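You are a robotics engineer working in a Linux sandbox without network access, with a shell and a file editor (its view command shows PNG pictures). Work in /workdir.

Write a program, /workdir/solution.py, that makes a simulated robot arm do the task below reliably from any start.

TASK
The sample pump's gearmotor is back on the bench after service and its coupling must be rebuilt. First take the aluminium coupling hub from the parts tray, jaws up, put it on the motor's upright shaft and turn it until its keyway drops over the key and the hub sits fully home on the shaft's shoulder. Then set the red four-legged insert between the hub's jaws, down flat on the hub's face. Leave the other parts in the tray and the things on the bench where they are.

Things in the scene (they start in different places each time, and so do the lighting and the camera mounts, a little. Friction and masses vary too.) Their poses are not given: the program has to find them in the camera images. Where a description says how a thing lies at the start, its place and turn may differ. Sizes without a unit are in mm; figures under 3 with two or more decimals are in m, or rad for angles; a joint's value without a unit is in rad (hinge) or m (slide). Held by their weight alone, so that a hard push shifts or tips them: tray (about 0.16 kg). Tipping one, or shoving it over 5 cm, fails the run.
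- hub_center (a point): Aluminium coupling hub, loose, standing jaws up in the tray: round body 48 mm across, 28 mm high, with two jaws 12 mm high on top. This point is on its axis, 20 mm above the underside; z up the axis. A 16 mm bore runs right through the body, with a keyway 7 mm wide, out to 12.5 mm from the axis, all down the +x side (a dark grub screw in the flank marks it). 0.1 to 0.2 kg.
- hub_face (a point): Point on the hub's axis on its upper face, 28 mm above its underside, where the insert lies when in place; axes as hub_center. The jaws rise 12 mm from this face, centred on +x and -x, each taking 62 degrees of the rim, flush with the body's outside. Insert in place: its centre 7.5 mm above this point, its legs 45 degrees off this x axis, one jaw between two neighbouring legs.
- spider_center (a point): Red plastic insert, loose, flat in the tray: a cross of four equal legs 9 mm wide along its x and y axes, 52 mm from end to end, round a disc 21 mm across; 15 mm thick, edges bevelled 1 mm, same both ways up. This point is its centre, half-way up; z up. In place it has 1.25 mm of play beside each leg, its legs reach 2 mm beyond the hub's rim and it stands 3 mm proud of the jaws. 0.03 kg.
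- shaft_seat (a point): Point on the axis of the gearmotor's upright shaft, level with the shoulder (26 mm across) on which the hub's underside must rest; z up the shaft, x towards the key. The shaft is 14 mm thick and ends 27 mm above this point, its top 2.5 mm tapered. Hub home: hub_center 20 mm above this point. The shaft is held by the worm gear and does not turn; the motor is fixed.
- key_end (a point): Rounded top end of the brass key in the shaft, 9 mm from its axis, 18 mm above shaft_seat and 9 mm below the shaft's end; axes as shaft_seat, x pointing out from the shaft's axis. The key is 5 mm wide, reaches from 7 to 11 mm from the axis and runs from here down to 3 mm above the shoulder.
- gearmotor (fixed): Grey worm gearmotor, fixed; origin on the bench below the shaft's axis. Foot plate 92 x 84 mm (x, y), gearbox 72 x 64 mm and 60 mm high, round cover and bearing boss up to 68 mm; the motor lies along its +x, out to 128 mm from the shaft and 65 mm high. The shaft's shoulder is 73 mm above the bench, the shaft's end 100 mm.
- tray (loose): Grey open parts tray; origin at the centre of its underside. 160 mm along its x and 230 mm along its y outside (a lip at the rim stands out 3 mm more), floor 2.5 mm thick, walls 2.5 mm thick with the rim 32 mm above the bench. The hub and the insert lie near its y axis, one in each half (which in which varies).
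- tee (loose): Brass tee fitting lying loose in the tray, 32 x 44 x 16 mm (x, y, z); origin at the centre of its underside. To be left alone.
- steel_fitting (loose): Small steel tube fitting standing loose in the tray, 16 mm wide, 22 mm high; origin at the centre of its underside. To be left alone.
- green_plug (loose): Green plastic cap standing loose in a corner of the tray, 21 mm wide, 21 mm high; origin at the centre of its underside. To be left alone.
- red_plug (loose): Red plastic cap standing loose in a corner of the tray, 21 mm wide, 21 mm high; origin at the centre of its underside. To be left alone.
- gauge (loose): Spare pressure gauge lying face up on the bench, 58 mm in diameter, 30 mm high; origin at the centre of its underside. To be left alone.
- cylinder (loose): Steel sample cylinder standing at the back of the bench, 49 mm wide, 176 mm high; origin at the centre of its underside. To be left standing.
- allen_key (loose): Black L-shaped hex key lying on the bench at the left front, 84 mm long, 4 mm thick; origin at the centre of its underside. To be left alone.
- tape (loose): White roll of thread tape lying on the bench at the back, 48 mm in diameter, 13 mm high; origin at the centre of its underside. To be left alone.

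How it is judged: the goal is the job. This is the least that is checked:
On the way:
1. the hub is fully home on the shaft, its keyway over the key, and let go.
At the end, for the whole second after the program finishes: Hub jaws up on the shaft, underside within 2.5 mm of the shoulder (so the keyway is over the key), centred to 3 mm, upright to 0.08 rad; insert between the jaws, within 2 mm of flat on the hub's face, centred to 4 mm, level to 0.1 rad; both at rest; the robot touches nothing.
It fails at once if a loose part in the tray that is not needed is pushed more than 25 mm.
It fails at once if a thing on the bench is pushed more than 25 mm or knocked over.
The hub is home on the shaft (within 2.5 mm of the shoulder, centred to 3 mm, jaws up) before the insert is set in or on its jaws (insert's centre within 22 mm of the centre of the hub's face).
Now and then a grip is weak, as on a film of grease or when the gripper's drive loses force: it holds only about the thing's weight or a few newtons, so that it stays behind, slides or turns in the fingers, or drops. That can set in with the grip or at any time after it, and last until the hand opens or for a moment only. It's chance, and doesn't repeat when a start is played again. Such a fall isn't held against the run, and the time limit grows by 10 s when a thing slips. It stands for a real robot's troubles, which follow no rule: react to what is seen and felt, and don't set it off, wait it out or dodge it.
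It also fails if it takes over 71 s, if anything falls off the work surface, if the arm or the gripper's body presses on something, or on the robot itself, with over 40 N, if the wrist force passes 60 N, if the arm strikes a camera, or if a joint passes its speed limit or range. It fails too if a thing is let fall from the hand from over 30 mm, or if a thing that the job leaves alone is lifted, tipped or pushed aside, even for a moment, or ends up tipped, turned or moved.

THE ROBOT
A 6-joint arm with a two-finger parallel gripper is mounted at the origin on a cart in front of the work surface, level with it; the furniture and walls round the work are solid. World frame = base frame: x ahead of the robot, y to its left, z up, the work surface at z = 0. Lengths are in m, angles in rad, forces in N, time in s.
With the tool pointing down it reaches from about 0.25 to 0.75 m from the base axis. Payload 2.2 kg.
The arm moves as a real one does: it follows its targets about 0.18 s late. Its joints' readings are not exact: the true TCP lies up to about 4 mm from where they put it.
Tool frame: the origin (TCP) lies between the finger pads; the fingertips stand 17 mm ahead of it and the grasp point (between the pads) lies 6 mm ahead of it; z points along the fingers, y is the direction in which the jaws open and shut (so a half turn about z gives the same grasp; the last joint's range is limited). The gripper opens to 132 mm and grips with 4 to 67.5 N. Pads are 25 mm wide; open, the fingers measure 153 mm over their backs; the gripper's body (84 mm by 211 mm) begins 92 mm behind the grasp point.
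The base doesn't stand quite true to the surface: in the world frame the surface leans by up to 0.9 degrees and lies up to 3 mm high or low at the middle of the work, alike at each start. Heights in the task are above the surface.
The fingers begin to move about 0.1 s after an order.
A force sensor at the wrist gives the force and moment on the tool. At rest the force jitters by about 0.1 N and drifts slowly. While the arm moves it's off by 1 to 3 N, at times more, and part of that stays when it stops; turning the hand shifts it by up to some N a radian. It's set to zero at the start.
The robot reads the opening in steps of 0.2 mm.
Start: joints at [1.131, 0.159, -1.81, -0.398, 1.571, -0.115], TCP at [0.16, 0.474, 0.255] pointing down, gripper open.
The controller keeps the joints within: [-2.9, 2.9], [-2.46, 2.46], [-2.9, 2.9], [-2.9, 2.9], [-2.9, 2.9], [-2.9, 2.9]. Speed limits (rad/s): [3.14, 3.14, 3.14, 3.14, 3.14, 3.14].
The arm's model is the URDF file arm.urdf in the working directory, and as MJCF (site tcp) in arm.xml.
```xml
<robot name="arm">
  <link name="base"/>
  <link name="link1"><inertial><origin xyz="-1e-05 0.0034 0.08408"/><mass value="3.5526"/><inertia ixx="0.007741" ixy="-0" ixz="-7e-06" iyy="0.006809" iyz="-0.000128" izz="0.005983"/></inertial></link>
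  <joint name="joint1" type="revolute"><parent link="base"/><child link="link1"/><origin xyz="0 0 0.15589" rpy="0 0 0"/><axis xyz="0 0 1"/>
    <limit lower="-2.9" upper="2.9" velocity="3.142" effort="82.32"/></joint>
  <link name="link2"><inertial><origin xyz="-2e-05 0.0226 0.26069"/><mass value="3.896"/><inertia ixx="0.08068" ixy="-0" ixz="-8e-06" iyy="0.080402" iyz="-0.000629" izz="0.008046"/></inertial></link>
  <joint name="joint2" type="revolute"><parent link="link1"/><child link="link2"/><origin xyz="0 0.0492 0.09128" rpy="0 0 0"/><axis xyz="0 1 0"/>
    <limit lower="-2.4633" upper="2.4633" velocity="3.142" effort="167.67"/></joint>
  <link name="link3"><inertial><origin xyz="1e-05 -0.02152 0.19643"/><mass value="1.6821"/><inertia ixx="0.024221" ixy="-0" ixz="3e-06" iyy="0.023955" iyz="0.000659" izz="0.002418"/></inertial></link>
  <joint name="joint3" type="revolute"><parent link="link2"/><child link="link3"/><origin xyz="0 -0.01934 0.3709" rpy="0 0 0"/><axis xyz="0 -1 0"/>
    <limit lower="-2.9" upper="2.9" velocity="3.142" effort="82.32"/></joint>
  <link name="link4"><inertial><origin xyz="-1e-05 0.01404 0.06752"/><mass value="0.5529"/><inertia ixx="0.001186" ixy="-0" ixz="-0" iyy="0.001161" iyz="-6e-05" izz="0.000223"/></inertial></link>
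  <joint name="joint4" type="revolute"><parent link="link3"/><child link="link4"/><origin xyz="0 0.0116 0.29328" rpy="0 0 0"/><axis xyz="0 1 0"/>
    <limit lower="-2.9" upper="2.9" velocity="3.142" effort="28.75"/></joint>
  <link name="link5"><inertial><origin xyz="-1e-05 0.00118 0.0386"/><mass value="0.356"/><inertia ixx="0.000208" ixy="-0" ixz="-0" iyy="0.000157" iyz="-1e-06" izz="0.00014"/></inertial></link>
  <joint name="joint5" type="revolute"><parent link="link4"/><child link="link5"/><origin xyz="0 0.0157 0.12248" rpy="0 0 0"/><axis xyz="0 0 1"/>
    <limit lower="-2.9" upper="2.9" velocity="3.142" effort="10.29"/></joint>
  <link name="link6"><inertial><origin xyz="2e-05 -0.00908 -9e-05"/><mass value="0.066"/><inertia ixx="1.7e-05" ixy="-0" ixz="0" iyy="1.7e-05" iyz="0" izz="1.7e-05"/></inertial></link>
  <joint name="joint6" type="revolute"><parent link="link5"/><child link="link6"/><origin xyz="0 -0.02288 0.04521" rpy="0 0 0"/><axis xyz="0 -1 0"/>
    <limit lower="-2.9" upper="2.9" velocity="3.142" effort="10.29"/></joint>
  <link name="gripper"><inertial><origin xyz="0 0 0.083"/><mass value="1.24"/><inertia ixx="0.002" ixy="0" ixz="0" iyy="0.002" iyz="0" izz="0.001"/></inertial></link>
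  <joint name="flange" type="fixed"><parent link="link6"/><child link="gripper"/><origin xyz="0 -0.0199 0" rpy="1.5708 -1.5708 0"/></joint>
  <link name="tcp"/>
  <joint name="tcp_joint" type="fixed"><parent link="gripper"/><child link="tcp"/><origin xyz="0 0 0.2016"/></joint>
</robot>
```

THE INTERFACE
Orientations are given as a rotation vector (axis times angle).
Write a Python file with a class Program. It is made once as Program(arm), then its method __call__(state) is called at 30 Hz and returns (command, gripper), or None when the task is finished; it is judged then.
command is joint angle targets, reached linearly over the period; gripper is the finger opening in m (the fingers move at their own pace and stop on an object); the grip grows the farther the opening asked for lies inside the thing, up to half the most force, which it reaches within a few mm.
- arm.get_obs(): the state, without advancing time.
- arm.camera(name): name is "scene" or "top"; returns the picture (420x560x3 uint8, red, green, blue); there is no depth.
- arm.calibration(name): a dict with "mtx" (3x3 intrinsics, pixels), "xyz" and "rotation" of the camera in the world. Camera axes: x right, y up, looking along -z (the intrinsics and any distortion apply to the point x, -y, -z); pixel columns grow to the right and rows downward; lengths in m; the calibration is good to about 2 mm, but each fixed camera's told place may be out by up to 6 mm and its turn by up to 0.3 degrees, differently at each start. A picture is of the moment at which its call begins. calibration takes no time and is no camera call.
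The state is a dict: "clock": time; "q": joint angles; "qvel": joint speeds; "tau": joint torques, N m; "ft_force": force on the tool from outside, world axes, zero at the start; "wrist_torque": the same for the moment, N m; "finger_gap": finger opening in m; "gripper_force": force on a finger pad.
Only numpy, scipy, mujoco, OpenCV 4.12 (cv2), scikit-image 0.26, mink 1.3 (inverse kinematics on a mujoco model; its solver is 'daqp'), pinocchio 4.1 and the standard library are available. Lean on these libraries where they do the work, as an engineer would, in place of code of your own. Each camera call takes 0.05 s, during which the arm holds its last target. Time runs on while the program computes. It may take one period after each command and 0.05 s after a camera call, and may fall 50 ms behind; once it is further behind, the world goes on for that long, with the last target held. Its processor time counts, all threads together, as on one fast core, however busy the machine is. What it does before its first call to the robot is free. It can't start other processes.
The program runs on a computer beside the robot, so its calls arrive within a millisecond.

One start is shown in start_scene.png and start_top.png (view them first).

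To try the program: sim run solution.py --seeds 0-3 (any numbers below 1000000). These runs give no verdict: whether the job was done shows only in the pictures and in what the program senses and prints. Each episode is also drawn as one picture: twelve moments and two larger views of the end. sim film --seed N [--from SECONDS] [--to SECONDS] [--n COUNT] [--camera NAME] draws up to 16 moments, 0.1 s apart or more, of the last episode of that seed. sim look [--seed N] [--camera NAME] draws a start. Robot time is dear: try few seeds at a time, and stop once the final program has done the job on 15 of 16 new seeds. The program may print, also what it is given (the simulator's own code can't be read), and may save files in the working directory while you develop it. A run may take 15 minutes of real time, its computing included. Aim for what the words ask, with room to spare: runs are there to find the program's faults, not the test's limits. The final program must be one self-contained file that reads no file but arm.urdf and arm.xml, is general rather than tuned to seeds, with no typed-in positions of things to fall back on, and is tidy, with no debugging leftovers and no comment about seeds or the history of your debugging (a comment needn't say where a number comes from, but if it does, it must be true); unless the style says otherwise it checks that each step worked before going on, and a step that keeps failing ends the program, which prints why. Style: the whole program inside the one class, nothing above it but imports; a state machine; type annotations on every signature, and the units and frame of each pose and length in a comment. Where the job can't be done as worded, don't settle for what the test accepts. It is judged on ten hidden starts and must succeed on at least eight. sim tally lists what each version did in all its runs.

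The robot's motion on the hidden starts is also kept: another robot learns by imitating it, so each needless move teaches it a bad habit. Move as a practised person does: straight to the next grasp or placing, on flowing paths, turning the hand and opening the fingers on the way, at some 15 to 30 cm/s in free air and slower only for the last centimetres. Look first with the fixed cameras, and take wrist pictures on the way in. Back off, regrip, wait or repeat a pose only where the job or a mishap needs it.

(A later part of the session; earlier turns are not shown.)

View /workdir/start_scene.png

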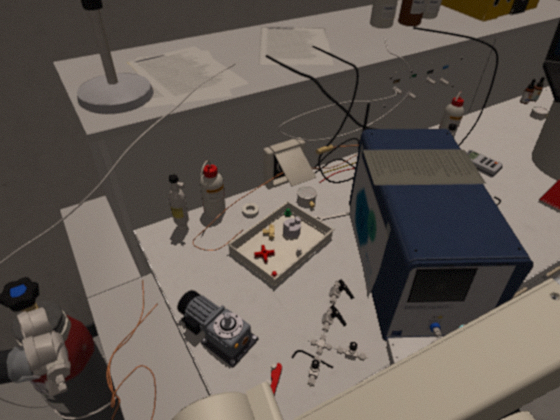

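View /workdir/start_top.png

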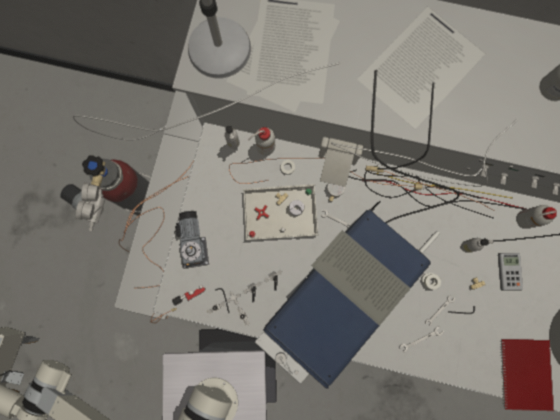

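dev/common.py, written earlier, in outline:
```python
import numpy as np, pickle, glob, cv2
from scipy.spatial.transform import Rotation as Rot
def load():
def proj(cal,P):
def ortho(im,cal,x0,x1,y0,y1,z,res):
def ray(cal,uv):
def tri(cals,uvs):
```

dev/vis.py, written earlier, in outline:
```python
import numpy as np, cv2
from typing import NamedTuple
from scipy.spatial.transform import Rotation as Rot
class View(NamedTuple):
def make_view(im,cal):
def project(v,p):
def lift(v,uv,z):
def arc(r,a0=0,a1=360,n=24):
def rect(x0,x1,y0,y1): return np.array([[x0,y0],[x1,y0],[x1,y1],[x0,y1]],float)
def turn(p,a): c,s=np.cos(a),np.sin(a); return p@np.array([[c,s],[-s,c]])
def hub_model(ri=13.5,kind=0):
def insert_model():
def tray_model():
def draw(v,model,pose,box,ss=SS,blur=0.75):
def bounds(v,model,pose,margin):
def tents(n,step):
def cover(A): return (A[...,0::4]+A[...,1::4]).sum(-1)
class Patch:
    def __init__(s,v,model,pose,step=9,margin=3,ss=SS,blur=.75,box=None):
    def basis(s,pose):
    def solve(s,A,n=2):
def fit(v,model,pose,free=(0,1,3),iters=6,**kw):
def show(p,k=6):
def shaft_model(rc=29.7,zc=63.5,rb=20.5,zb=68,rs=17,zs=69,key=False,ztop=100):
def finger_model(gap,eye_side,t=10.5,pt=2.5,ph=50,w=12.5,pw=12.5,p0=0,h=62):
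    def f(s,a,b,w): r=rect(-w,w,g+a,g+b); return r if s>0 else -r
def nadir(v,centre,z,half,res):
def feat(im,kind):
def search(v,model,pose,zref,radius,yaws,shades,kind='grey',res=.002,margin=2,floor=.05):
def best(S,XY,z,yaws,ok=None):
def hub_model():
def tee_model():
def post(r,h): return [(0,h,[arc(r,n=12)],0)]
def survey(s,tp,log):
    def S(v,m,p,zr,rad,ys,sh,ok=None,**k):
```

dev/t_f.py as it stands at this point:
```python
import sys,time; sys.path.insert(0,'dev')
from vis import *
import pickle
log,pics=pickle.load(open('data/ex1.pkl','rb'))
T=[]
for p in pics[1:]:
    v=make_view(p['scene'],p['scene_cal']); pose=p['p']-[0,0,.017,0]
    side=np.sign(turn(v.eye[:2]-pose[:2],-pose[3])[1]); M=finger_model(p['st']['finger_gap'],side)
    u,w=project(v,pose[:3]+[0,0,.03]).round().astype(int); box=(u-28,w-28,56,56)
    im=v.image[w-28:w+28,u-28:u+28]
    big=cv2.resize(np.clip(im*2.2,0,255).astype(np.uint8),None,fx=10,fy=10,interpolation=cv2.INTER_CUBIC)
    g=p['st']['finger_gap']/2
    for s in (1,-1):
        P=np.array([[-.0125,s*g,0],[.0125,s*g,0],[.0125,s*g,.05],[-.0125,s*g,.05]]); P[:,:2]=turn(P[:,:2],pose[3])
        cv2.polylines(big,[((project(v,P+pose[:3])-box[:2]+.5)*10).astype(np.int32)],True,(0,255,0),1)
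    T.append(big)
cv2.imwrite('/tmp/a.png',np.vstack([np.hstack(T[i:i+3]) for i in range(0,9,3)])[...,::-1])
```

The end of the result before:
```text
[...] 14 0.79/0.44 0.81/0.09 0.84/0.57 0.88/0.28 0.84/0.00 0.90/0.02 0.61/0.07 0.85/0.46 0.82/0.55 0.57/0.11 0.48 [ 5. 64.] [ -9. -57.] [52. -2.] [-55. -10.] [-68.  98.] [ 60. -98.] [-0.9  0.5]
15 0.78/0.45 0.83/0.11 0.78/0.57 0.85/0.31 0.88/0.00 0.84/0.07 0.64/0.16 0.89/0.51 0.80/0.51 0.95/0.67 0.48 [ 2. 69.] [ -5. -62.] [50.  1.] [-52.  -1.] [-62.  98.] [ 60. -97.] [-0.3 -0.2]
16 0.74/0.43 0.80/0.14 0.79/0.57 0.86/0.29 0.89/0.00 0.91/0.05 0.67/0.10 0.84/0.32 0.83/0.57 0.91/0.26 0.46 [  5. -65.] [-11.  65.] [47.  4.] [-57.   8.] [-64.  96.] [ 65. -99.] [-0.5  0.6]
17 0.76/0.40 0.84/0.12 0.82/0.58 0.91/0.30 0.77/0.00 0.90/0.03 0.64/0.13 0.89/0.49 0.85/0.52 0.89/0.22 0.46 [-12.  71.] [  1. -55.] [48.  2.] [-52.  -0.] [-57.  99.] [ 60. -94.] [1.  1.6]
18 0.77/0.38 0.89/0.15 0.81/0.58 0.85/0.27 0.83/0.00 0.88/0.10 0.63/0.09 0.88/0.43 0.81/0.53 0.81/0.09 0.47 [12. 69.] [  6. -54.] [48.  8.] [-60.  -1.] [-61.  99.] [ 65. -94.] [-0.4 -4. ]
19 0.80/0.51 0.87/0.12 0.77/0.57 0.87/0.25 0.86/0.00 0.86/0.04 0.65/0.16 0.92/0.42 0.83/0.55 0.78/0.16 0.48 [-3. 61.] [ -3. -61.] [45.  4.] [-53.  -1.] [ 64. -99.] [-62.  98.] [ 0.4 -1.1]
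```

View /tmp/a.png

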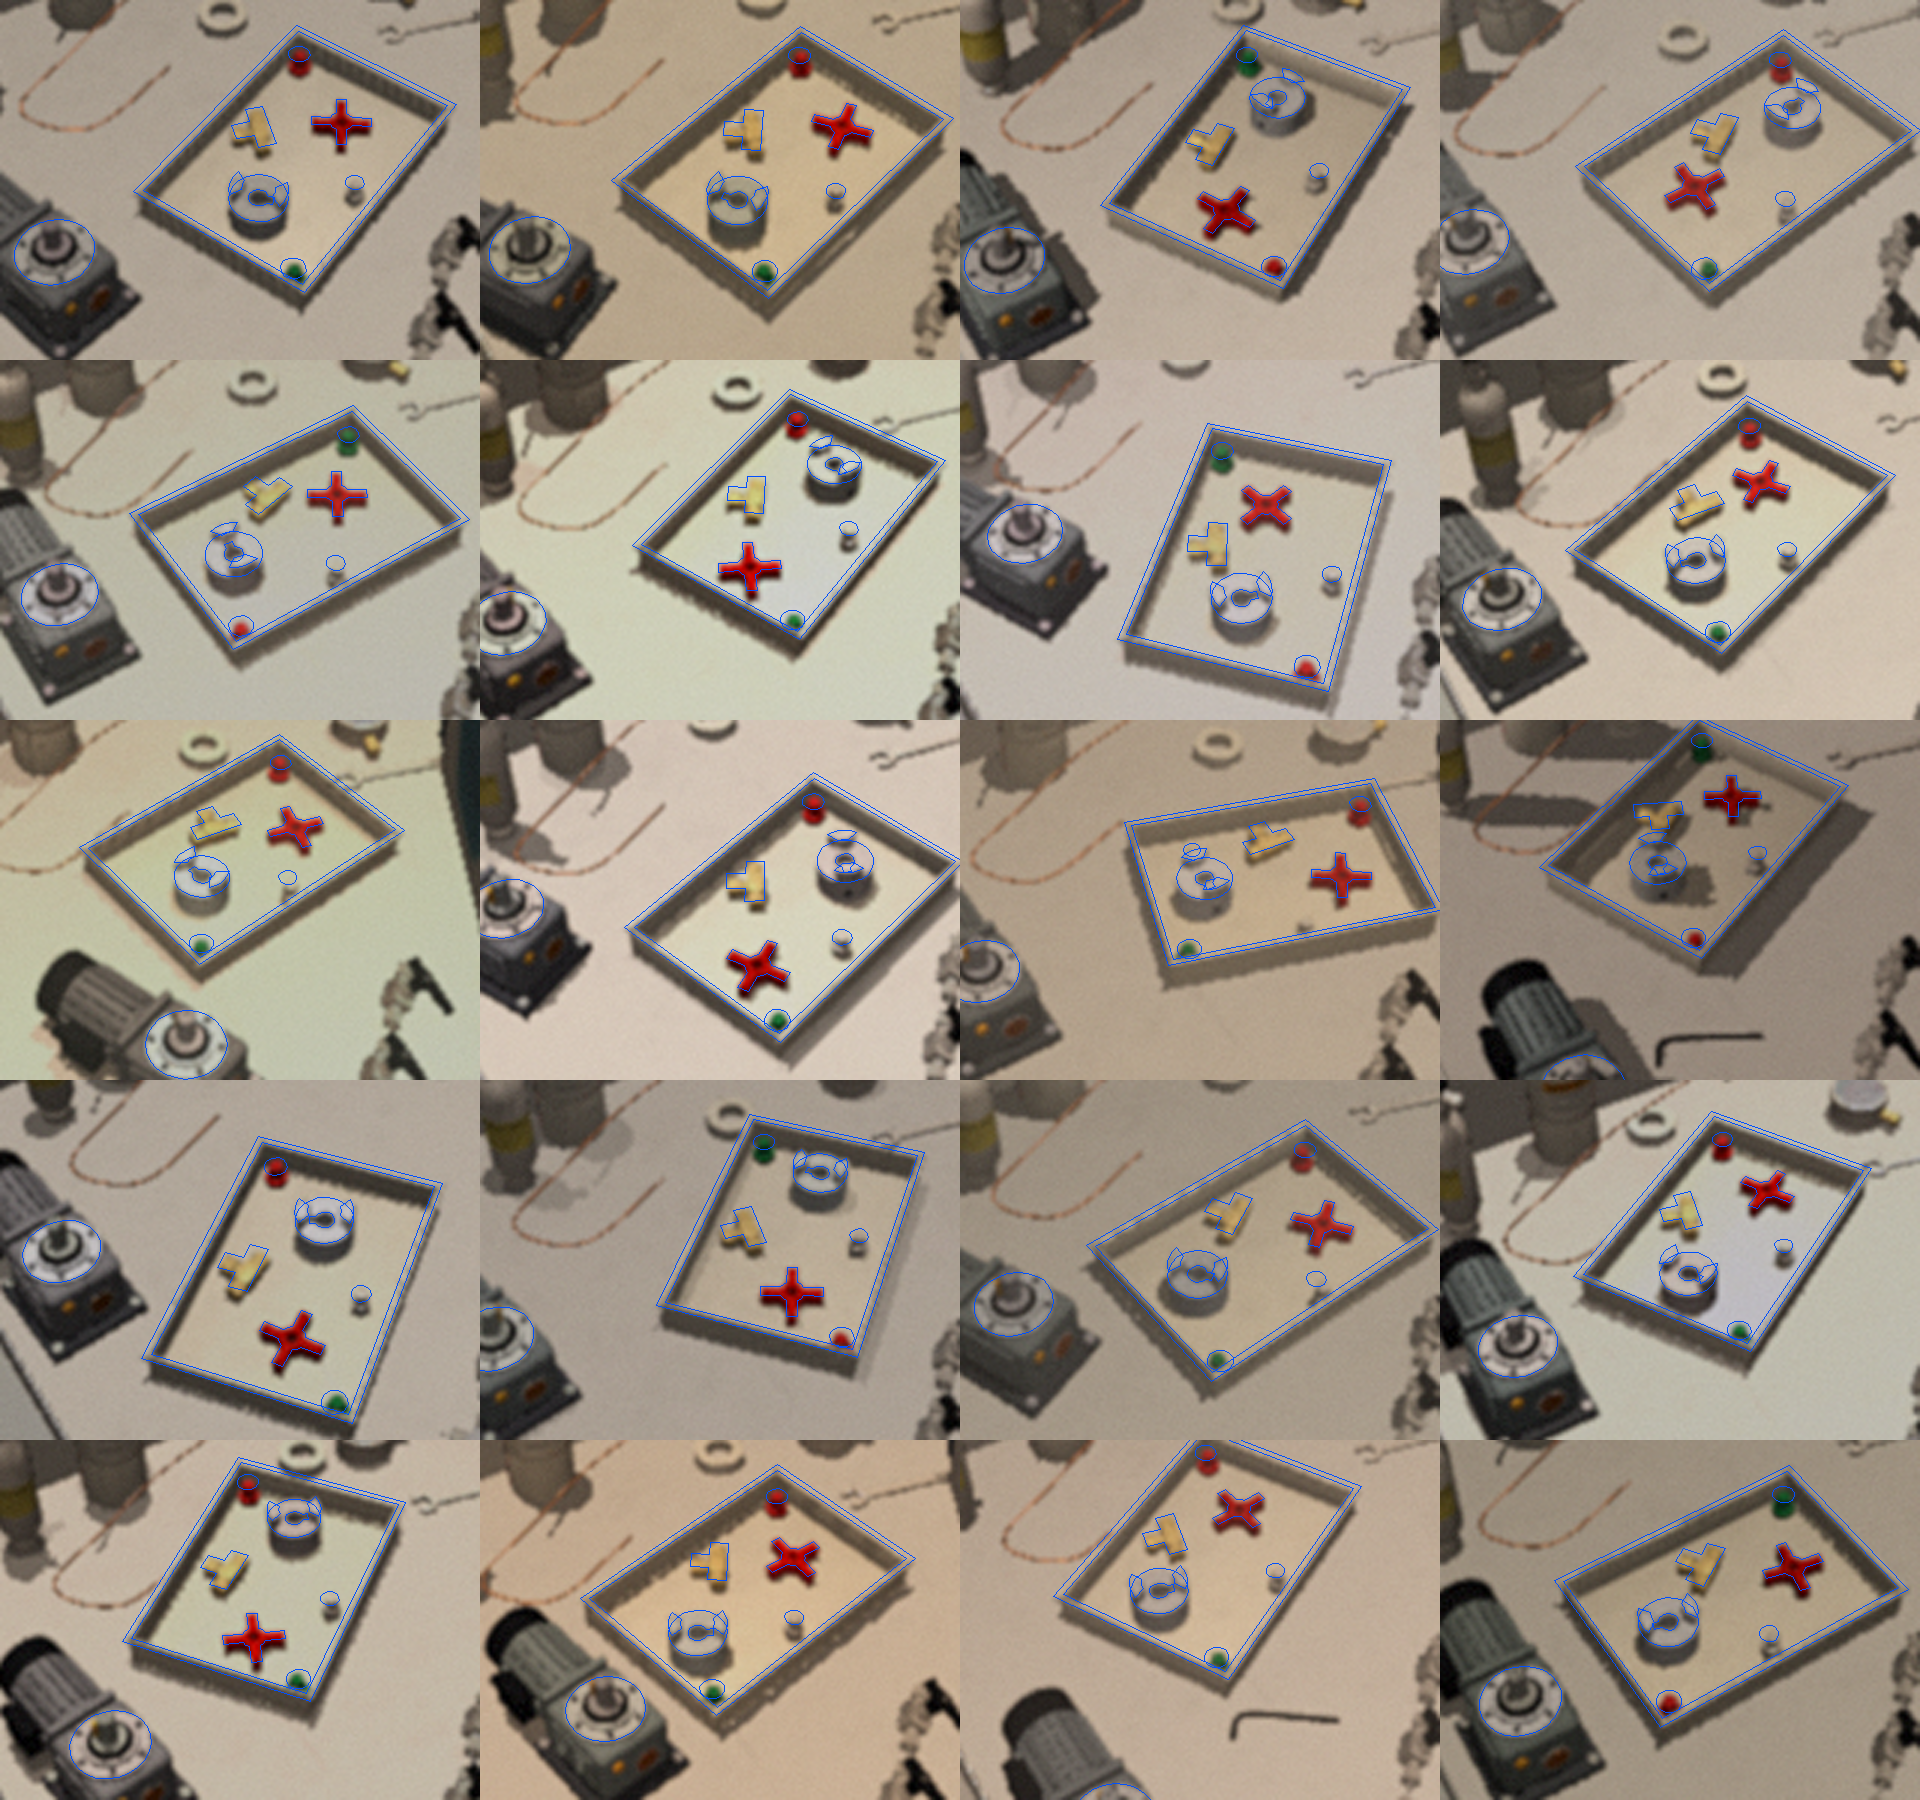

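```bash
cd /workdir; (cat dev/vis.py dev/base.py; cat <<'E'
    def touch(s,xy,z,yaw,tag):
        yield from s.move([*xy,z+.009,yaw],1.0); yield from s.wait(.15)
        s.tag=tag; f0=s.st['ft_force'].copy()
        while s.st['ft_force'][2]-f0[2]<3 and s.p[2]>z-.012:
            s.p=s.p-[0,0,0.012/30,0]; yield
        yield from s.wait(.3); s.tag=''; s.snap(tag,('scene',))
    def script(s):
        cv2.setNumThreads(1)
        s.out=f'data/ex2_{s.arm.calibration("scene")["xyz"][0]:.5f}.pkl'
        s.snap('start'); p=s.pics[0]; t=s.arm.get_obs()['clock']
        r=survey(*[make_view(p[n],p[n+'_cal']) for n in ('scene','top')],[]); p['r']=r
        print('survey',s.arm.get_obs()['clock']-t)
        S=(.65*r['m']+.35*r['mt'])[:2]; Tr=r['tray'][:2]+.35*(r['it']-r['ins'])[:2]
        s.grip=0.066
        for i,_ in enumerate(s.move([*Tr,0.15,-1.2],3.0)):
            if i in (40,50,60,70): s.snap('fly',('scene',))
            yield
        for i,_ in enumerate(s.move([*Tr,0.07,-1.2],.8)):
            if i in (8,18): s.snap('fly',('scene',))
            yield
        yield from s.wait(.3); s.snap('still'); s.grip=0.0
        yield from s.wait(.4)
        yield from s.touch(Tr+turn(np.array([-.01,0]),r['tray'][3]),.0195,-1.2,'floor')
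        yield from s.move([*Tr,0.15,-1.0],.8); s.grip=.066
        yield from s.move([*S,0.15,0.0],1.0); yield from s.wait(.3); s.snap('still'); s.grip=0.0
        yield from s.wait(.3)
        yield from s.touch(S,.117,0.0,'shaft')
E
) > dev/ex2.py; sim run dev/ex2.py --seeds 8-11; ls data | grep ex2
```

```text
seed 8: ran (14.32 s, 0.55 s of it while the program computed)
  peaks (forces smoothed over 0.04 s; joint_speed as a share of its limit): {'wrist_N': 39.99, 'joint_speed': 0.39}
  printed:
    [0.15936526 0.47343463 0.25459562 1.24600256]
    survey 0.55
seed 9: ran (14.41 s, 0.54 s of it while the program computed)
  peaks (forces smoothed over 0.04 s; joint_speed as a share of its limit): {'wrist_N': 22.06, 'joint_speed': 0.36}
  printed:
    [0.15936623 0.47343699 0.25460069 1.24600867]
    survey 0.5417000000000001
seed 10: ran (14.37 s, 0.53 s of it while the program computed)
  peaks (forces smoothed over 0.04 s; joint_speed as a share of its limit): {'wrist_N': 22.54, 'joint_speed': 0.39}
  printed:
    [0.15936648 0.47343625 0.2545955  1.24600932]
    survey 0.5333
seed 11: ran (14.27 s, 0.57 s of it while the program computed)
  peaks (forces smoothed over 0.04 s; joint_speed as a share of its limit): {'wrist_N': 42.09, 'joint_speed': 0.36}
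  printed:
    [0.15936507 0.47343762 0.25459737 1.24600636]
    survey 0.5750000000000001
seed 8 drawn, picture: /workdir/pics/film_25_8.png
seed 9 drawn, picture: /workdir/pics/film_25_9.png
seed 10 drawn, picture: /workdir/pics/film_25_10.png
seed 11 drawn, picture: /workdir/pics/film_25_11.png
4 run
ex2_0.07222.pkl
ex2_0.07380.pkl
ex2_0.07440.pkl
ex2_0.08351.pkl
```

```bash
cd /workdir; python - <<'E'
import sys; sys.path.insert(0,'dev')
from common import *
np.set_printoptions(precision=4,suppress=True,linewidth=200)
T=[]
for f in sorted(glob.glob('data/ex2*')):
    log,pics=pickle.load(open(f,'rb')); print(f)
    for tag in ('floor','shaft'):
        L=[l for l in log if l['tag']==tag]; print(tag,L[-1]['p'][:2],' '.join(f"{l['p'][2]*1e3:.1f}:{l['ft_force'][2]:.1f}" for l in L[:1]+L[-17:]))
    r=[]
    for p in pics[1:]:
        if p['tag'] in('floor','shaft'): continue
        u,v=proj(p['scene_cal'],p['p'][:3]+[0,0,.02]).round().astype(int)
        im=cv2.copyMakeBorder(p['scene'],60,60,60,60,0)[v+10:v+110,u+10:u+110]
        r.append(cv2.resize(np.clip(im*1.3,0,255).astype(np.uint8),(240,240),interpolation=cv2.INTER_CUBIC))
    T.append(np.hstack(r))
cv2.imwrite('/tmp/a.png',np.vstack(T)[...,::-1])
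E
```

View /tmp/a.png

```text
data/ex2_0.07222.pkl
floor [ 0.573 -0.219] 29.0:-0.5 20.2:0.4 19.7:0.5 19.3:0.4 19.0:0.3 18.6:0.1 18.2:0.2 17.7:0.2 17.3:0.2 17.2:7.6 17.2:8.4 17.2:9.8 17.2:11.1 17.2:11.9 17.2:12.7 17.2:13.1 17.2:13.3 17.2:13.4
shaft [ 0.4488 -0.0196] 126.3:0.0 120.8:0.1 120.4:0.2 120.0:0.5 119.6:0.2 119.2:-0.3 118.8:-0.1 118.4:-0.2 118.0:-0.1 117.8:7.7 117.6:16.9 117.6:22.7 117.5:25.8 117.5:27.8 117.5:29.4 117.5:30.4 117.5:31.3 117.5:31.6
data/ex2_0.07380.pkl
floor [ 0.533  -0.2223] 29.0:0.0 20.5:0.6 20.1:0.8 19.8:0.2 19.4:0.1 18.9:-0.2 18.5:0.0 18.2:0.1 17.8:0.3 17.6:9.5 17.6:10.0 17.6:11.4 17.6:13.0 17.6:13.8 17.6:14.8 17.6:15.3 17.6:15.4 17.6:15.7
shaft [0.6048 0.04  ] 126.4:0.1 119.6:0.4 119.2:-0.0 118.8:0.3 118.4:-0.0 118.0:0.0 117.7:-0.0 117.2:-0.3 116.8:-0.0 116.5:5.9 116.5:12.4 116.5:13.2 116.4:13.9 116.4:15.1 116.4:16.1 116.4:16.5 116.4:16.9 116.4:17.1
data/ex2_0.07440.pkl
floor [ 0.5802 -0.1915] 29.0:-0.6 20.5:0.3 20.1:0.2 19.7:-0.1 19.4:0.4 18.9:0.6 18.5:0.4 18.1:0.5 17.7:0.5 17.4:5.9 17.4:8.0 17.4:8.1 17.4:9.4 17.4:10.1 17.4:10.9 17.4:11.1 17.4:11.4 17.4:11.4
shaft [0.4477 0.0709] 126.3:0.3 121.2:0.5 120.8:0.1 120.4:0.4 120.0:0.4 119.6:0.5 119.2:0.3 118.8:0.2 118.5:2.5 118.3:12.3 118.2:19.1 118.1:23.4 118.1:26.8 118.1:29.1 118.1:30.8 118.0:31.7 118.0:32.7 118.0:33.1
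data/ex2_0.08351.pkl
floor [ 0.5088 -0.1613] 29.0:-0.4 21.4:-0.5 20.9:-0.5 20.5:-0.4 20.1:-0.3 19.7:-0.1 19.4:-0.1 18.9:-0.4 18.6:0.9 18.5:10.5 18.5:10.3 18.5:13.0 18.5:14.3 18.5:15.2 18.5:16.0 18.5:16.2 18.4:16.8 18.4:17.1
shaft [0.6672 0.0179] 126.4:-0.5 118.4:0.1 118.0:-0.4 117.6:-0.4 117.2:-0.1 116.8:-0.5 116.4:-0.2 116.0:-0.1 115.7:1.9 115.6:9.4 115.6:10.2 115.6:11.6 115.6:12.7 115.6:13.9 115.6:14.6 115.5:15.4 115.5:15.5 115.5:16.0
```

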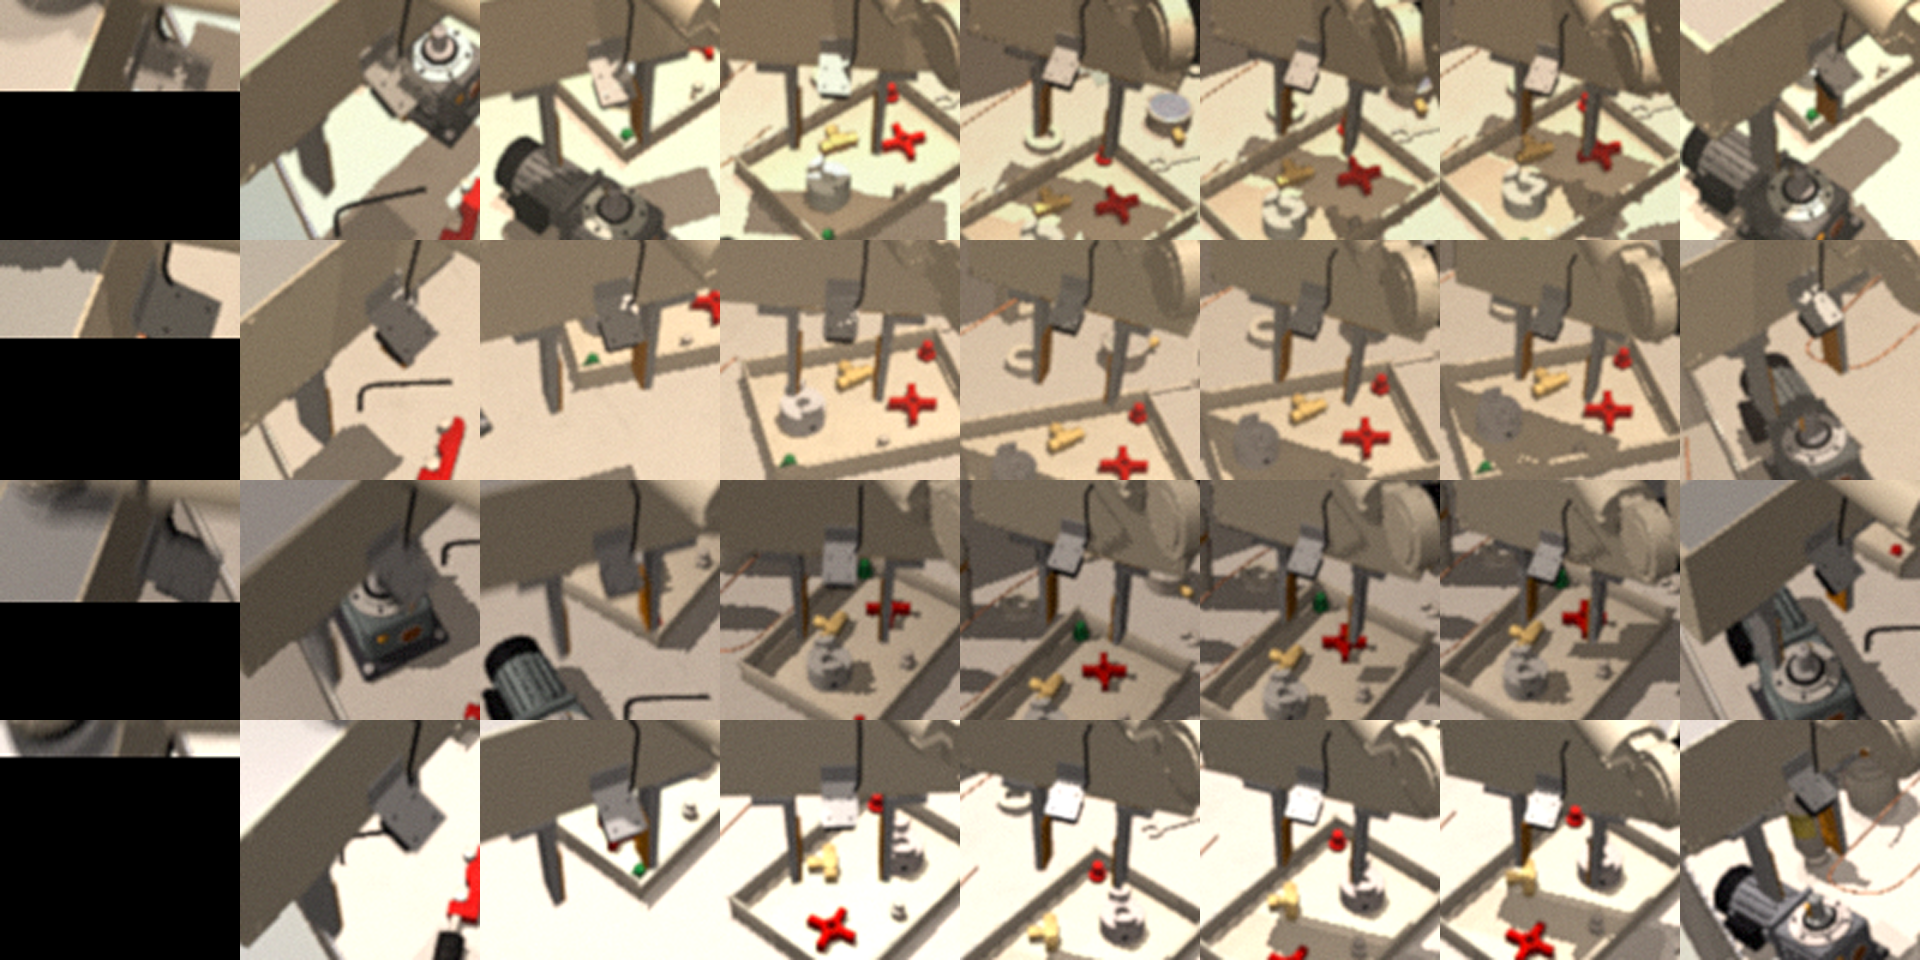

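```bash
cd /workdir; cat > dev/t_f.py <<'E'
import sys,time,glob; sys.path.insert(0,'dev')
from vis import *
import vis,pickle
cv2.setNumThreads(1)
np.set_printoptions(precision=2,suppress=True,linewidth=200)
def fingers(gap,side,t0=6.5,t1=10.5,pt=2.5,w0=12.5,w1=12.5,pw=12.5,p0=0,g0=0,H=60,n=4):
    g=gap*500+g0; m=[]
    def f(s,a,b,w): r=rect(-w,w,g+a,g+b); return r if s>0 else -r
    back=lambda s:[(H*k/n,H*(k+1)/n,[f(s,pt,t0+(t1-t0)*(k+.5)/n,w0+(w1-w0)*(k+.5)/n)],0) for k in range(n)]
    pad=lambda s:[(p0,55,[f(s,0,pt,pw)],1)]
    return back(-side)+pad(-side)+pad(side)+back(side)
class FP(Patch):
    def __init__(s,v,model,pose,ref=None,**k):
        low=[(z0,min(z1,36),r,m) for z0,z1,r,m in model if z0<36]
        Patch.__init__(s,v,low,pose,**k); s.model=model; u0,v0,w,h=s.box
        occ=cover(draw(v,[(98,200,[rect(-30,30,-108,108)],0),(88,140,[rect(-66,-20,-26,26)],0)],pose,s.box,1))>.02
        keep=~occ[s.mask]; s.mask=s.mask&~occ; s.Y=s.Y[keep]; s.w=s.w[keep]
        s.B=np.hstack([s.B[keep],ref[v0:v0+h,u0:u0+w][s.mask]/30])
vis.Patch=FP
FP.__init__.__globals__['Patch']=FP.__bases__[0]
S=[]
for f in sorted(glob.glob('data/ex2*'))+['data/ex1.pkl']:
    log,pics=pickle.load(open(f,'rb')); ref=pics[0]['scene'].astype(np.float32)
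    for p in pics[1:]:
        if p['tag'] not in('fly','still','above'): continue
        v=make_view(p['scene'],p['scene_cal']); pose=p['p']-[0,0,.017,0]
        if project(v,pose[:3])[1]>400: continue
        S.append([f,v,pose,ref,p['st']['finger_gap'],np.sign(turn(v.eye[:2]-pose[:2],-pose[3])[1]),pose.copy()])
def run(iters=8,upd=False,**k):
    out=[]
    for s in S:
        f,v,pose,ref,gap,side,cur=s
        a,P=fit(v,fingers(gap,side,**k),cur,(0,1),iters=iters,ref=ref,step=14); out.append((a,P))
        if upd: s[6]=a
    return out
def rep(o):
    T=[]
    for s,(a,P) in zip(S,o):
        print(s[0][-11:],s[2],((a-s[2])[:2]*1e3),(project(s[1],a[:3])-project(s[1],s[2][:3])),round(P.cost/len(P.Y),2),P.it); T.append(show(P,5))
    T+=[T[0]*0]*(-len(T)%5)
    cv2.imwrite('/tmp/a.png',np.vstack([np.hstack(T[i:i+5]) for i in range(0,len(T),5)])[...,::-1])
if __name__=='__main__':
    run(upd=True); run(upd=True)
    par=dict(t0=6.5,t1=10.5,pt=2.5,w0=12.5,w1=12.5,pw=12.5,p0=0,g0=0)
    for r in range(2):
        for k in par:
            ds=(-1,0,1) if r==0 else (-.5,0,.5)
            if k in('t1','w1'): ds=np.array(ds)*2
            cs=[sum(P.cost/len(P.Y) for a,P in run(2,**{**par,k:par[k]+d})) for d in ds]; print(k,par[k],np.array(cs)); par[k]+=ds[np.argmin(cs)]
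    print(par); rep(run(upd=True,**par))
E
OMP_NUM_THREADS=1 python dev/t_f.py
```

View /tmp/a.png

```text
t0 6.5 [16.31 13.97 11.77]
t1 10.5 [13.33 11.77 11.95]
pt 2.5 [11.98 11.77 11.9 ]
w0 12.5 [12.34 11.77 11.61]
w1 12.5 [12.16 11.61 11.45]
pw 12.5 [11.18 11.45 11.77]
p0 0 [11.52 11.18 11.01]
g0 0 [14.18 11.01  9.5 ]
t0 7.5 [10.18  9.5   9.24]
t1 10.5 [ 9.16  9.24 10.06]
pt 2.5 [9.48 9.16 9.  ]
w0 13.5 [8.6  9.   9.42]
w1 14.5 [8.3  8.6  9.13]
pw 11.5 [8.56 8.3  8.16]
p0 1 [8.17 8.16 8.16]
g0 1 [8.87 8.16 9.2 ]
{'t0': 8.0, 't1': np.float64(9.5), 'pt': 3.0, 'w0': 13.0, 'w1': np.float64(13.5), 'pw': 12.0, 'p0': 1, 'g0': 1}
0.07222.pkl [0.37 0.13 0.19 0.03] [6.04 1.01] [-2.78 -1.92] 0.21 3
0.07222.pkl [ 0.45 -0.01  0.17 -0.46] [ 7.32 -0.84] [-2.2  -2.31] 0.18 2
0.07222.pkl [ 0.52 -0.12  0.15 -0.86] [ 9.03 -3.22] [-1.82 -2.79] 0.22 4
0.07222.pkl [ 0.58 -0.22  0.13 -1.2 ] [11.1  -5.76] [-1.61 -3.26] 0.15 5
0.07222.pkl [ 0.58 -0.22  0.09 -1.2 ] [10.73 -5.3 ] [-1.57 -3.1 ] 0.51 5
0.07222.pkl [ 0.58 -0.22  0.05 -1.2 ] [10.35 -4.5 ] [-1.65 -2.88] 0.52 5
0.07222.pkl [ 0.45 -0.02  0.13 -0.01] [ 7.7  -1.25] [-2.14 -2.48] 0.49 7
0.07380.pkl [0.35 0.13 0.19 0.03] [ 2.71 -1.14] [-0.58 -1.51] 0.48 7
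0.07380.pkl [ 0.42 -0.01  0.17 -0.46] [2.72 1.68] [-1.6  -0.32] 0.14 3
0.07380.pkl [ 0.49 -0.13  0.15 -0.86] [3.22 0.11] [-1.1  -0.74] 0.22 4
0.07380.pkl [ 0.54 -0.23  0.13 -1.2 ] [3.16 0.17] [-1.01 -0.61] 0.1 2
0.07380.pkl [ 0.54 -0.23  0.09 -1.2 ] [ 3.37 -0.06] [-0.98 -0.7 ] 0.12 3
0.07380.pkl [ 0.54 -0.23  0.05 -1.2 ] [ 3.84 -0.29] [-1.03 -0.84] 0.15 2
0.07380.pkl [ 0.6   0.04  0.13 -0.01] [5.08 1.58] [-2.03 -0.89] 0.23 4
0.07440.pkl [0.37 0.15 0.19 0.03] [-4.34  1.82] [0.86 2.35] 0.43 7
0.07440.pkl [ 0.46  0.01  0.17 -0.46] [-3.62  1.27] [0.78 1.4 ] 0.2 3
0.07440.pkl [ 0.53 -0.1   0.15 -0.86] [-2.58  0.11] [0.77 0.63] 0.33 5
0.07440.pkl [ 0.59 -0.19  0.13 -1.2 ] [-0.82 -2.31] [ 0.9  -0.29] 0.27 5
0.07440.pkl [ 0.59 -0.19  0.09 -1.2 ] [-0.45 -2.71] [ 0.88 -0.44] 0.32 3
0.07440.pkl [ 0.59 -0.19  0.05 -1.2 ] [-0.09 -2.86] [ 0.8  -0.55] 0.5 6
0.07440.pkl [ 0.45  0.07  0.13 -0.  ] [-2.42 -0.47] [0.99 0.6 ] 0.31 2
0.08351.pkl [0.34 0.16 0.19 0.03] [-2.56  4.13] [-0.66  2.9 ] 0.28 4
0.08351.pkl [ 0.41  0.03  0.17 -0.46] [-2.15  3.5 ] [-0.4   1.83] 0.16 3
0.08351.pkl [ 0.46 -0.07  0.15 -0.86] [-1.37  2.4 ] [-0.25  1.  ] 0.23 2
0.08351.pkl [ 0.52 -0.16  0.13 -1.2 ] [-0.39  1.18] [-0.2   0.36] 0.11 4
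0.08351.pkl [ 0.52 -0.16  0.09 -1.2 ] [-0.22  1.25] [-0.27  0.34] 0.17 2
0.08351.pkl [ 0.52 -0.16  0.05 -1.2 ] [-0.01  1.39] [-0.36  0.33] 0.18 2
0.08351.pkl [ 0.67  0.02  0.13 -0.  ] [0.73 2.39] [-1.04  0.45] 0.38 6
ata/ex1.pkl [ 0.57 -0.1   0.12  1.5 ] [-3.3  1.1] [0.66 0.97] 0.38 5
```

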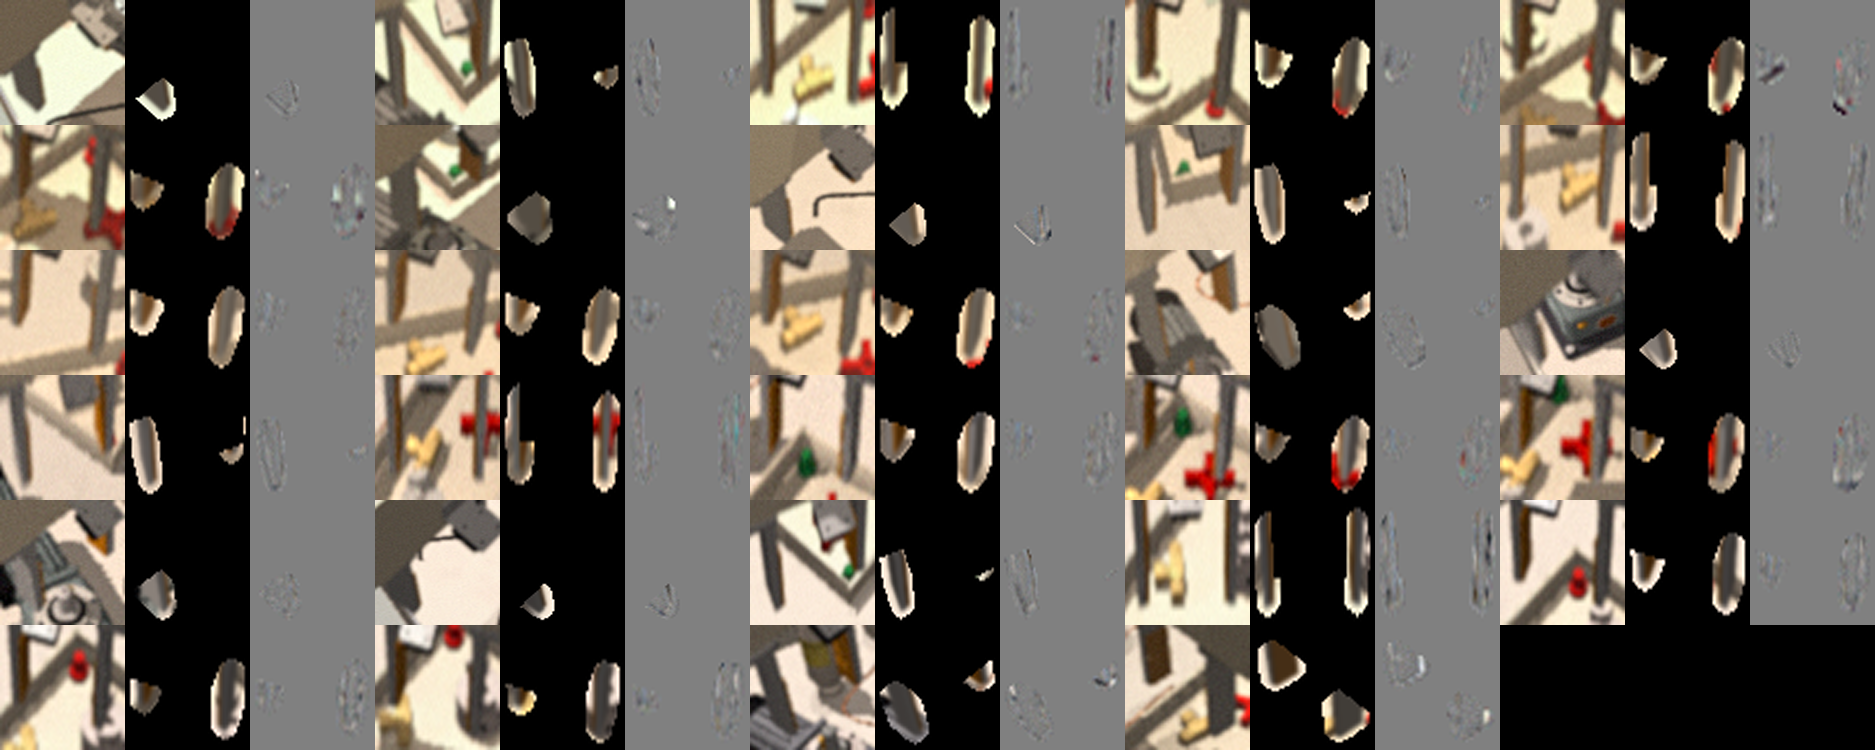

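```bash
cd /workdir; cat > dev/t_pool.py <<'E'
import sys; sys.path.insert(0,'dev')
import pickle,os,glob,numpy as np
if not os.path.exists('/tmp/looks.pkl'):
    import t_f
    from t_f import *
    par={'t0': 8.0, 't1': 9.5, 'pt': 3.0, 'w0': 13.0, 'w1': 13.5, 'pw': 12.0, 'p0': 1, 'g0': 1}
    run(upd=True,**par); o=run(upd=True,**par); L=[]
    for s,(a,P) in zip(S,o):
        log,pics=pickle.load(open(s[0],'rb')); p=[p for p in pics if np.allclose(p['p']-[0,0,.017,0],s[2])][0]
        L.append((s[0],p['st']['q'],p['st']['qvel'],project(s[1],a[:3]),p['scene_cal']))
    pickle.dump(L,open('/tmp/looks.pkl','wb'))
from common import *
import vis,mujoco
from scipy.optimize import least_squares
np.set_printoptions(precision=2,suppress=True,linewidth=200)
L=pickle.load(open('/tmp/looks.pkl','rb')); D=load(); R=pickle.load(open('/tmp/all.pkl','rb'))
m=mujoco.MjModel.from_xml_path('arm.xml'); md=mujoco.MjData(m)
def tip(q):
    md.qpos[:]=q; mujoco.mj_kinematics(m,md); return md.site_xpos[0]+.017*md.site_xmat[0].reshape(3,3)[:,2]
idx=lambda cal:[i for i,d in enumerate(D) if np.allclose(d['scene_cal']['xyz'],cal['xyz'])][0]
looks=[(idx(c),q,v,uv) for f,q,v,uv,c in L]
touch=[]
for f in glob.glob('data/ex2*'):
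    log,_=pickle.load(open(f,'rb'))
    for tag,h in(('floor',.0025),('shaft',.1)):
        l=[l for l in log if l['tag']==tag and l['ft_force'][2]>5][0]; touch.append((l['q'],h))
marks=[]
for i,(d,r) in enumerate(zip(D,R)):
    for a,b,h in(('m','mt',.07),('hub','ht',.025),('ins','it',.012)):
        marks.append((i,h,proj(d['scene_cal'],np.r_[r[a][:2],h]),proj(d['top_cal'],np.r_[r[b][:2],h]),r[a][:2]))
def pr(cal,dl,P,f,k1):
    Rm=Rot.from_rotvec(dl[3:]).as_matrix()@Rot.from_rotvec(cal['rotation']).as_matrix()
    c=(P-cal['xyz']-dl[:3])@Rm*[1,-1,-1]; n=c[...,:2]/c[...,2:]; n=n*(1+f+k1*(n*n).sum(-1,keepdims=True))
    return n*cal['mtx'][0,0]+cal['mtx'][:2,2]
MH=np.array([x[1] for x in marks]);MU=np.array([x[2:4] for x in marks]);MX=np.array([x[4] for x in marks])
names=['dq1','dq2','dq3','dq4','dq5','z0','zx','zy','fs','ks','ft','kt','lat','tipdz']
def solve(sig):
    sig=np.array([sig.get(n,1e-9) for n in names])
    def res(x,full=False):
        g=x[:14]*sig; C=x[14:254].reshape(20,2,6)*[.003,.003,.003,.0025,.0025,.0025]; X=MX+x[254:].reshape(-1,2)*.001
        dq=np.r_[g[:5],0]; pl=lambda p:g[5]+g[6]*(p[...,0]-.55)+g[7]*(p[...,1]+.1)
        a=np.array([pr(D[i]['scene_cal'],C[i,0],tip(q+dq+v*g[12])+[0,0,g[13]],g[8],g[9])-uv for i,q,v,uv in looks])
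        t=np.array([(lambda p:p[2]-h-pl(p))(tip(q+dq)) for q,h in touch])
        P=np.c_[X,MH+pl(X)].reshape(20,3,3)
        b=np.array([[pr(D[i]['scene_cal'],C[i,0],P[i],g[8],g[9]),pr(D[i]['top_cal'],C[i,1],P[i],g[10],g[11])] for i in range(20)]).transpose(0,2,1,3).reshape(-1,2,2)-MU
        if full: return g,a,t,b,C
        return np.r_[a.ravel()/.15,t/.00015,b.ravel()/.15,x[:254]]
    s=least_squares(res,np.zeros(254+120),max_nfev=4); g,a,t,b,C=res(s.x,True)
    print(round(s.cost,1),{n:round(v*1e3,2) for n,v,z in zip(names,g,sig) if z>1e-8},'look',a.std(0),'touch',(t*1e3).std().round(2),'marks',b.std(0).ravel(),'meanC',C.mean(0).ravel()*1e3)
    return a,b
base=dict(z0=.003,zx=.015,zy=.015)
J={f'dq{i}':.005 for i in range(1,6)}
for e in ({},J,dict(fs=.01,ft=.01),dict(ks=.05,kt=.05),dict(lat=.02),{**J,'fs':.01,'ft':.01,'ks':.05,'kt':.05,'lat':.02,'tipdz':.001}):
    a,b=solve({**base,**e})
print(a.T)
E
OMP_NUM_THREADS=1 python dev/t_pool.py
```

```text
1237.5 {'z0': np.float64(-0.9), 'zx': np.float64(-7.99), 'zy': np.float64(6.32)} look [0.35 0.81] touch 0.3 marks [0.34 0.43 0.32 0.32] meanC [-0.02 -0.21 -0.4   0.28  0.27 -0.07  0.09 -0.23 -0.09 -0.24 -0.07 -0.08]
948.5 {'dq1': np.float64(1.02), 'dq2': np.float64(-4.19), 'dq3': np.float64(0.06), 'dq4': np.float64(-0.31), 'dq5': np.float64(3.75), 'z0': np.float64(1.32), 'zx': np.float64(-5.54), 'zy': np.float64(6.03)} look [0.37 0.6 ] touch 0.19 marks [0.3  0.41 0.3  0.31] meanC [ 0.4  -0.34  0.12 -0.07 -0.15 -0.    0.18 -0.17 -0.06 -0.18 -0.17 -0.08]
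1061.0 {'z0': np.float64(-0.92), 'zx': np.float64(-8.8), 'zy': np.float64(6.69), 'fs': np.float64(5.48), 'ft': np.float64(5.57)} look [0.32 0.69] touch 0.23 marks [0.37 0.41 0.25 0.32] meanC [-0.19  0.2  -0.43  0.43  0.34 -0.03  0.02 -0.06 -0.01 -0.06 -0.01 -0.05]
1103.4 {'z0': np.float64(-0.92), 'zx': np.float64(-8.15), 'zy': np.float64(7.01), 'ks': np.float64(59.1), 'kt': np.float64(21.77)} look [0.33 0.68] touch 0.24 marks [0.35 0.41 0.32 0.32] meanC [-0.13  0.06 -0.36  0.33  0.27 -0.03  0.09 -0.21 -0.09 -0.23 -0.07 -0.08]
1009.4 {'z0': np.float64(-0.99), 'zx': np.float64(-8.01), 'zy': np.float64(6.45), 'lat': np.float64(-6.64)} look [0.4  0.55] touch 0.29 marks [0.32 0.44 0.32 0.3 ] meanC [-0.16  0.03 -0.41  0.26  0.25 -0.1   0.09 -0.23 -0.1  -0.24 -0.07 -0.09]
788.6 {'dq1': np.float64(1.52), 'dq2': np.float64(-2.76), 'dq3': np.float64(0.5), 'dq4': np.float64(-0.25), 'dq5': np.float64(1.15), 'z0': np.float64(0.68), 'zx': np.float64(-6.75), 'zy': np.float64(6.44), 'fs': np.float64(2.34), 'ks': np.float64(11.96), 'ft': np.float64(4.48), 'kt': np.float64(5.66), 'lat': np.float64(-3.97), 'tipdz': np.float64(0.27)} look [0.34 0.49] touch 0.18 marks [0.31 0.4  0.23 0.29] meanC [ 0.15  0.06  0.02  0.08 -0.03 -0.01  0.1  -0.05  0.   -0.04 -0.09 -0.07]
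[[ 0.37  0.34  0.19  0.23  0.23  0.29  0.54 -0.27  0.34  0.05  0.21  0.14  0.19  0.6  -0.59 -0.34 -0.31 -0.37 -0.37 -0.29 -0.42 -0.15 -0.11 -0.13 -0.07 -0.04  0.05  0.2  -0.86]
 [ 0.82  0.67  0.71  0.94  0.57  0.67  0.2  -0.74  0.56  0.45 -0.21 -0.24  0.11  0.41 -0.53 -0.46 -0.35  0.16  0.02  0.19 -0.06 -0.13 -0.42 -0.24 -0.19 -0.38 -0.17 -0.1  -1.1 ]]
```

```bash
cd /workdir; sed -i "s/s=least_squares(res,np.zeros(254+120),max_nfev=4)/s=least_squares(res,np.ones(254+120),max_nfev=8)/; s/round(v\*1e3,2) for/round(float(v*1e3),2) for/" dev/t_pool.py; OMP_NUM_THREADS=1 python dev/t_pool.py
```

```text
146.9 {'z0': -1.07, 'zx': -10.52, 'zy': 8.49} look [0.1  0.27] touch 0.09 marks [0.06 0.08 0.1  0.06] meanC [ 0.99 -0.77 -0.44  0.49  1.3  -0.03  0.22 -0.44 -1.04 -0.34 -0.02 -0.22]
102.5 {'dq1': -1.74, 'dq2': -8.83, 'dq3': 0.01, 'dq4': 1.0, 'dq5': 8.46, 'z0': 3.79, 'zx': -1.99, 'zy': 6.95} look [0.1  0.23] touch 0.04 marks [0.06 0.06 0.08 0.06] meanC [ 0.55 -0.35  1.   -0.63 -0.22 -0.14  0.15 -0.04 -0.84  0.01 -0.08  0.29]
126.1 {'z0': -1.06, 'zx': -10.46, 'zy': 8.08, 'fs': 8.4, 'ft': 8.88} look [0.12 0.27] touch 0.07 marks [0.05 0.07 0.07 0.06] meanC [ 0.63 -0.32 -0.27  0.85  1.3  -0.19 -0.02 -0.25 -0.04 -0.2   0.05 -0.07]
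137.9 {'z0': -1.07, 'zx': -10.46, 'zy': 8.31, 'ks': 29.83, 'kt': 122.42} look [0.11 0.27] touch 0.08 marks [0.06 0.07 0.08 0.06] meanC [ 0.9  -0.69 -0.5   0.6   1.29 -0.04  0.09 -0.32 -0.52 -0.23  0.04 -0.19]
114.2 {'z0': -1.07, 'zx': -10.42, 'zy': 8.39, 'lat': -4.17} look [0.11 0.23] touch 0.08 marks [0.06 0.07 0.09 0.06] meanC [ 0.63 -0.11 -0.68 -0.04  0.86 -0.24  0.19 -0.42 -0.8  -0.34 -0.03 -0.24]
86.1 {'dq1': -0.51, 'dq2': -6.02, 'dq3': -0.33, 'dq4': 2.92, 'dq5': 3.9, 'z0': 1.75, 'zx': -4.74, 'zy': 7.05, 'fs': 4.08, 'ks': 12.03, 'ft': 5.74, 'kt': 14.24, 'lat': -2.53, 'tipdz': -0.03} look [0.08 0.22] touch 0.04 marks [0.05 0.06 0.07 0.06] meanC [ 0.16 -0.04  0.01 -0.19  0.1  -0.13 -0.1   0.01 -0.04  0.06  0.1   0.19]
[[ 0.03 -0.01 -0.09  0.   -0.03  0.01  0.08 -0.23  0.29 -0.03  0.09 -0.04 -0.04 -0.02  0.01  0.06  0.06 -0.03 -0.05  0.01 -0.09  0.04 -0.02 -0.08 -0.04 -0.02  0.05  0.09 -0.  ]
 [ 0.14 -0.01  0.    0.24 -0.07 -0.05 -0.24 -0.43  0.59  0.3  -0.37 -0.29  0.04  0.16 -0.11 -0.21 -0.27  0.14  0.01  0.07  0.38  0.13 -0.13 -0.01  0.04 -0.07  0.08 -0.07 -0.  ]]
```

```bash
cd /workdir; cat > dev/t_key.py <<'E'
import sys,time; sys.path.insert(0,'dev')
from common import load,plot
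from vis import *
import pickle
D=load(); R=pickle.load(open('/tmp/all.pkl','rb'))
K=[(76,88.5,[rect(7,11,-2.5,2.5)],0),(88.5,90.5,[rect(7,11,-1.8,1.8)],0)]
ys=np.radians(np.arange(-180,180,4)); rows=[]
for i,(d,r) in enumerate(zip(D,R)):
    out=[]
    for n,k in (('scene','m'),('top','mt')):
        v=make_view(np.mean(d[n][:2],0),d[n+'_cal']); p,P=fit(v,SHAFT,r[k],(0,1),margin=2)
        e=P.Y-P.pred; c=P.pred/P.pred.mean(1,keepdims=True); e=e-c*e.mean(1,keepdims=True); y=e[:,0]-e[:,2]; sg=1.48*np.median(abs(y))
        sc=[]
        for a in ys:
            sh=[(76,97.5,[arc(7,n=12)],1)]; behind=(v.eye[:2]-p[:2])@[np.cos(a),np.sin(a)]<0
            A=draw(v,(K+sh if behind else sh+K+[(90.5,97.5,[arc(7,n=12)],1)]),np.r_[p[:3],a],P.box)[P.mask]
            t=A[:,0]+.5*A[:,1]
            sc.append(t@y/np.sqrt(t@t+.02)/sg)
        out.append(np.array(sc))
    j=np.maximum(out[0],0)**2+np.maximum(out[1],0)**2
    print(i,*[f'{np.degrees(ys[o.argmax()]):5.0f} ({o.max():5.1f})' for o in out+[j]])
    rows.append((str(i),np.c_[out[0],out[1]]))
plot(np.degrees(ys)/30,rows,'/tmp/p.png',W=900,H=60)
E
OMP_NUM_THREADS=1 python dev/t_key.py
```

```text
0   104 (  1.8)   -40 ( 98.0)   -40 (9610.2)
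1     8 ( 15.6)     4 ( 61.4)     4 (4016.2)
2   -72 ( 58.2)   -68 ( 39.4)   -72 (4915.5)
3    12 ( 53.7)    20 ( 44.1)    20 (4722.6)
4   -76 (  2.9)   -52 ( 60.7)   -52 (3678.6)
5   -68 ( 42.0)   -64 ( 35.9)   -68 (3020.5)
6     0 (  9.0)     0 ( 48.7)     0 (2450.6)
7    24 ( 97.8)    28 ( 45.0)    28 (11512.5)
8    -8 ( 31.9)   -12 ( 28.4)    -8 (1794.9)
9    60 ( 91.8)    64 ( 29.3)    60 (9250.1)
10    32 (108.2)    32 ( 40.2)    32 (13331.3)
11   -68 ( 24.6)   -60 ( 39.9)   -64 (2086.9)
12   -64 ( 21.1)   -52 ( 66.4)   -60 (4762.5)
13   -76 ( 70.4)   -72 ( 87.2)   -72 (12531.6)
14    40 ( 94.0)    36 ( 53.4)    36 (11643.7)
15     4 (  2.0)   -36 ( 51.3)   -36 (2627.7)
16    36 ( 96.1)    40 ( 16.6)    36 (9468.7)
17     4 ( 75.0)    12 ( 22.5)     4 (6051.7)
18    -4 ( 45.8)    -4 ( 83.0)    -4 (8982.8)
19   100 (  2.0)    -8 ( 35.6)    -8 (1265.5)
```

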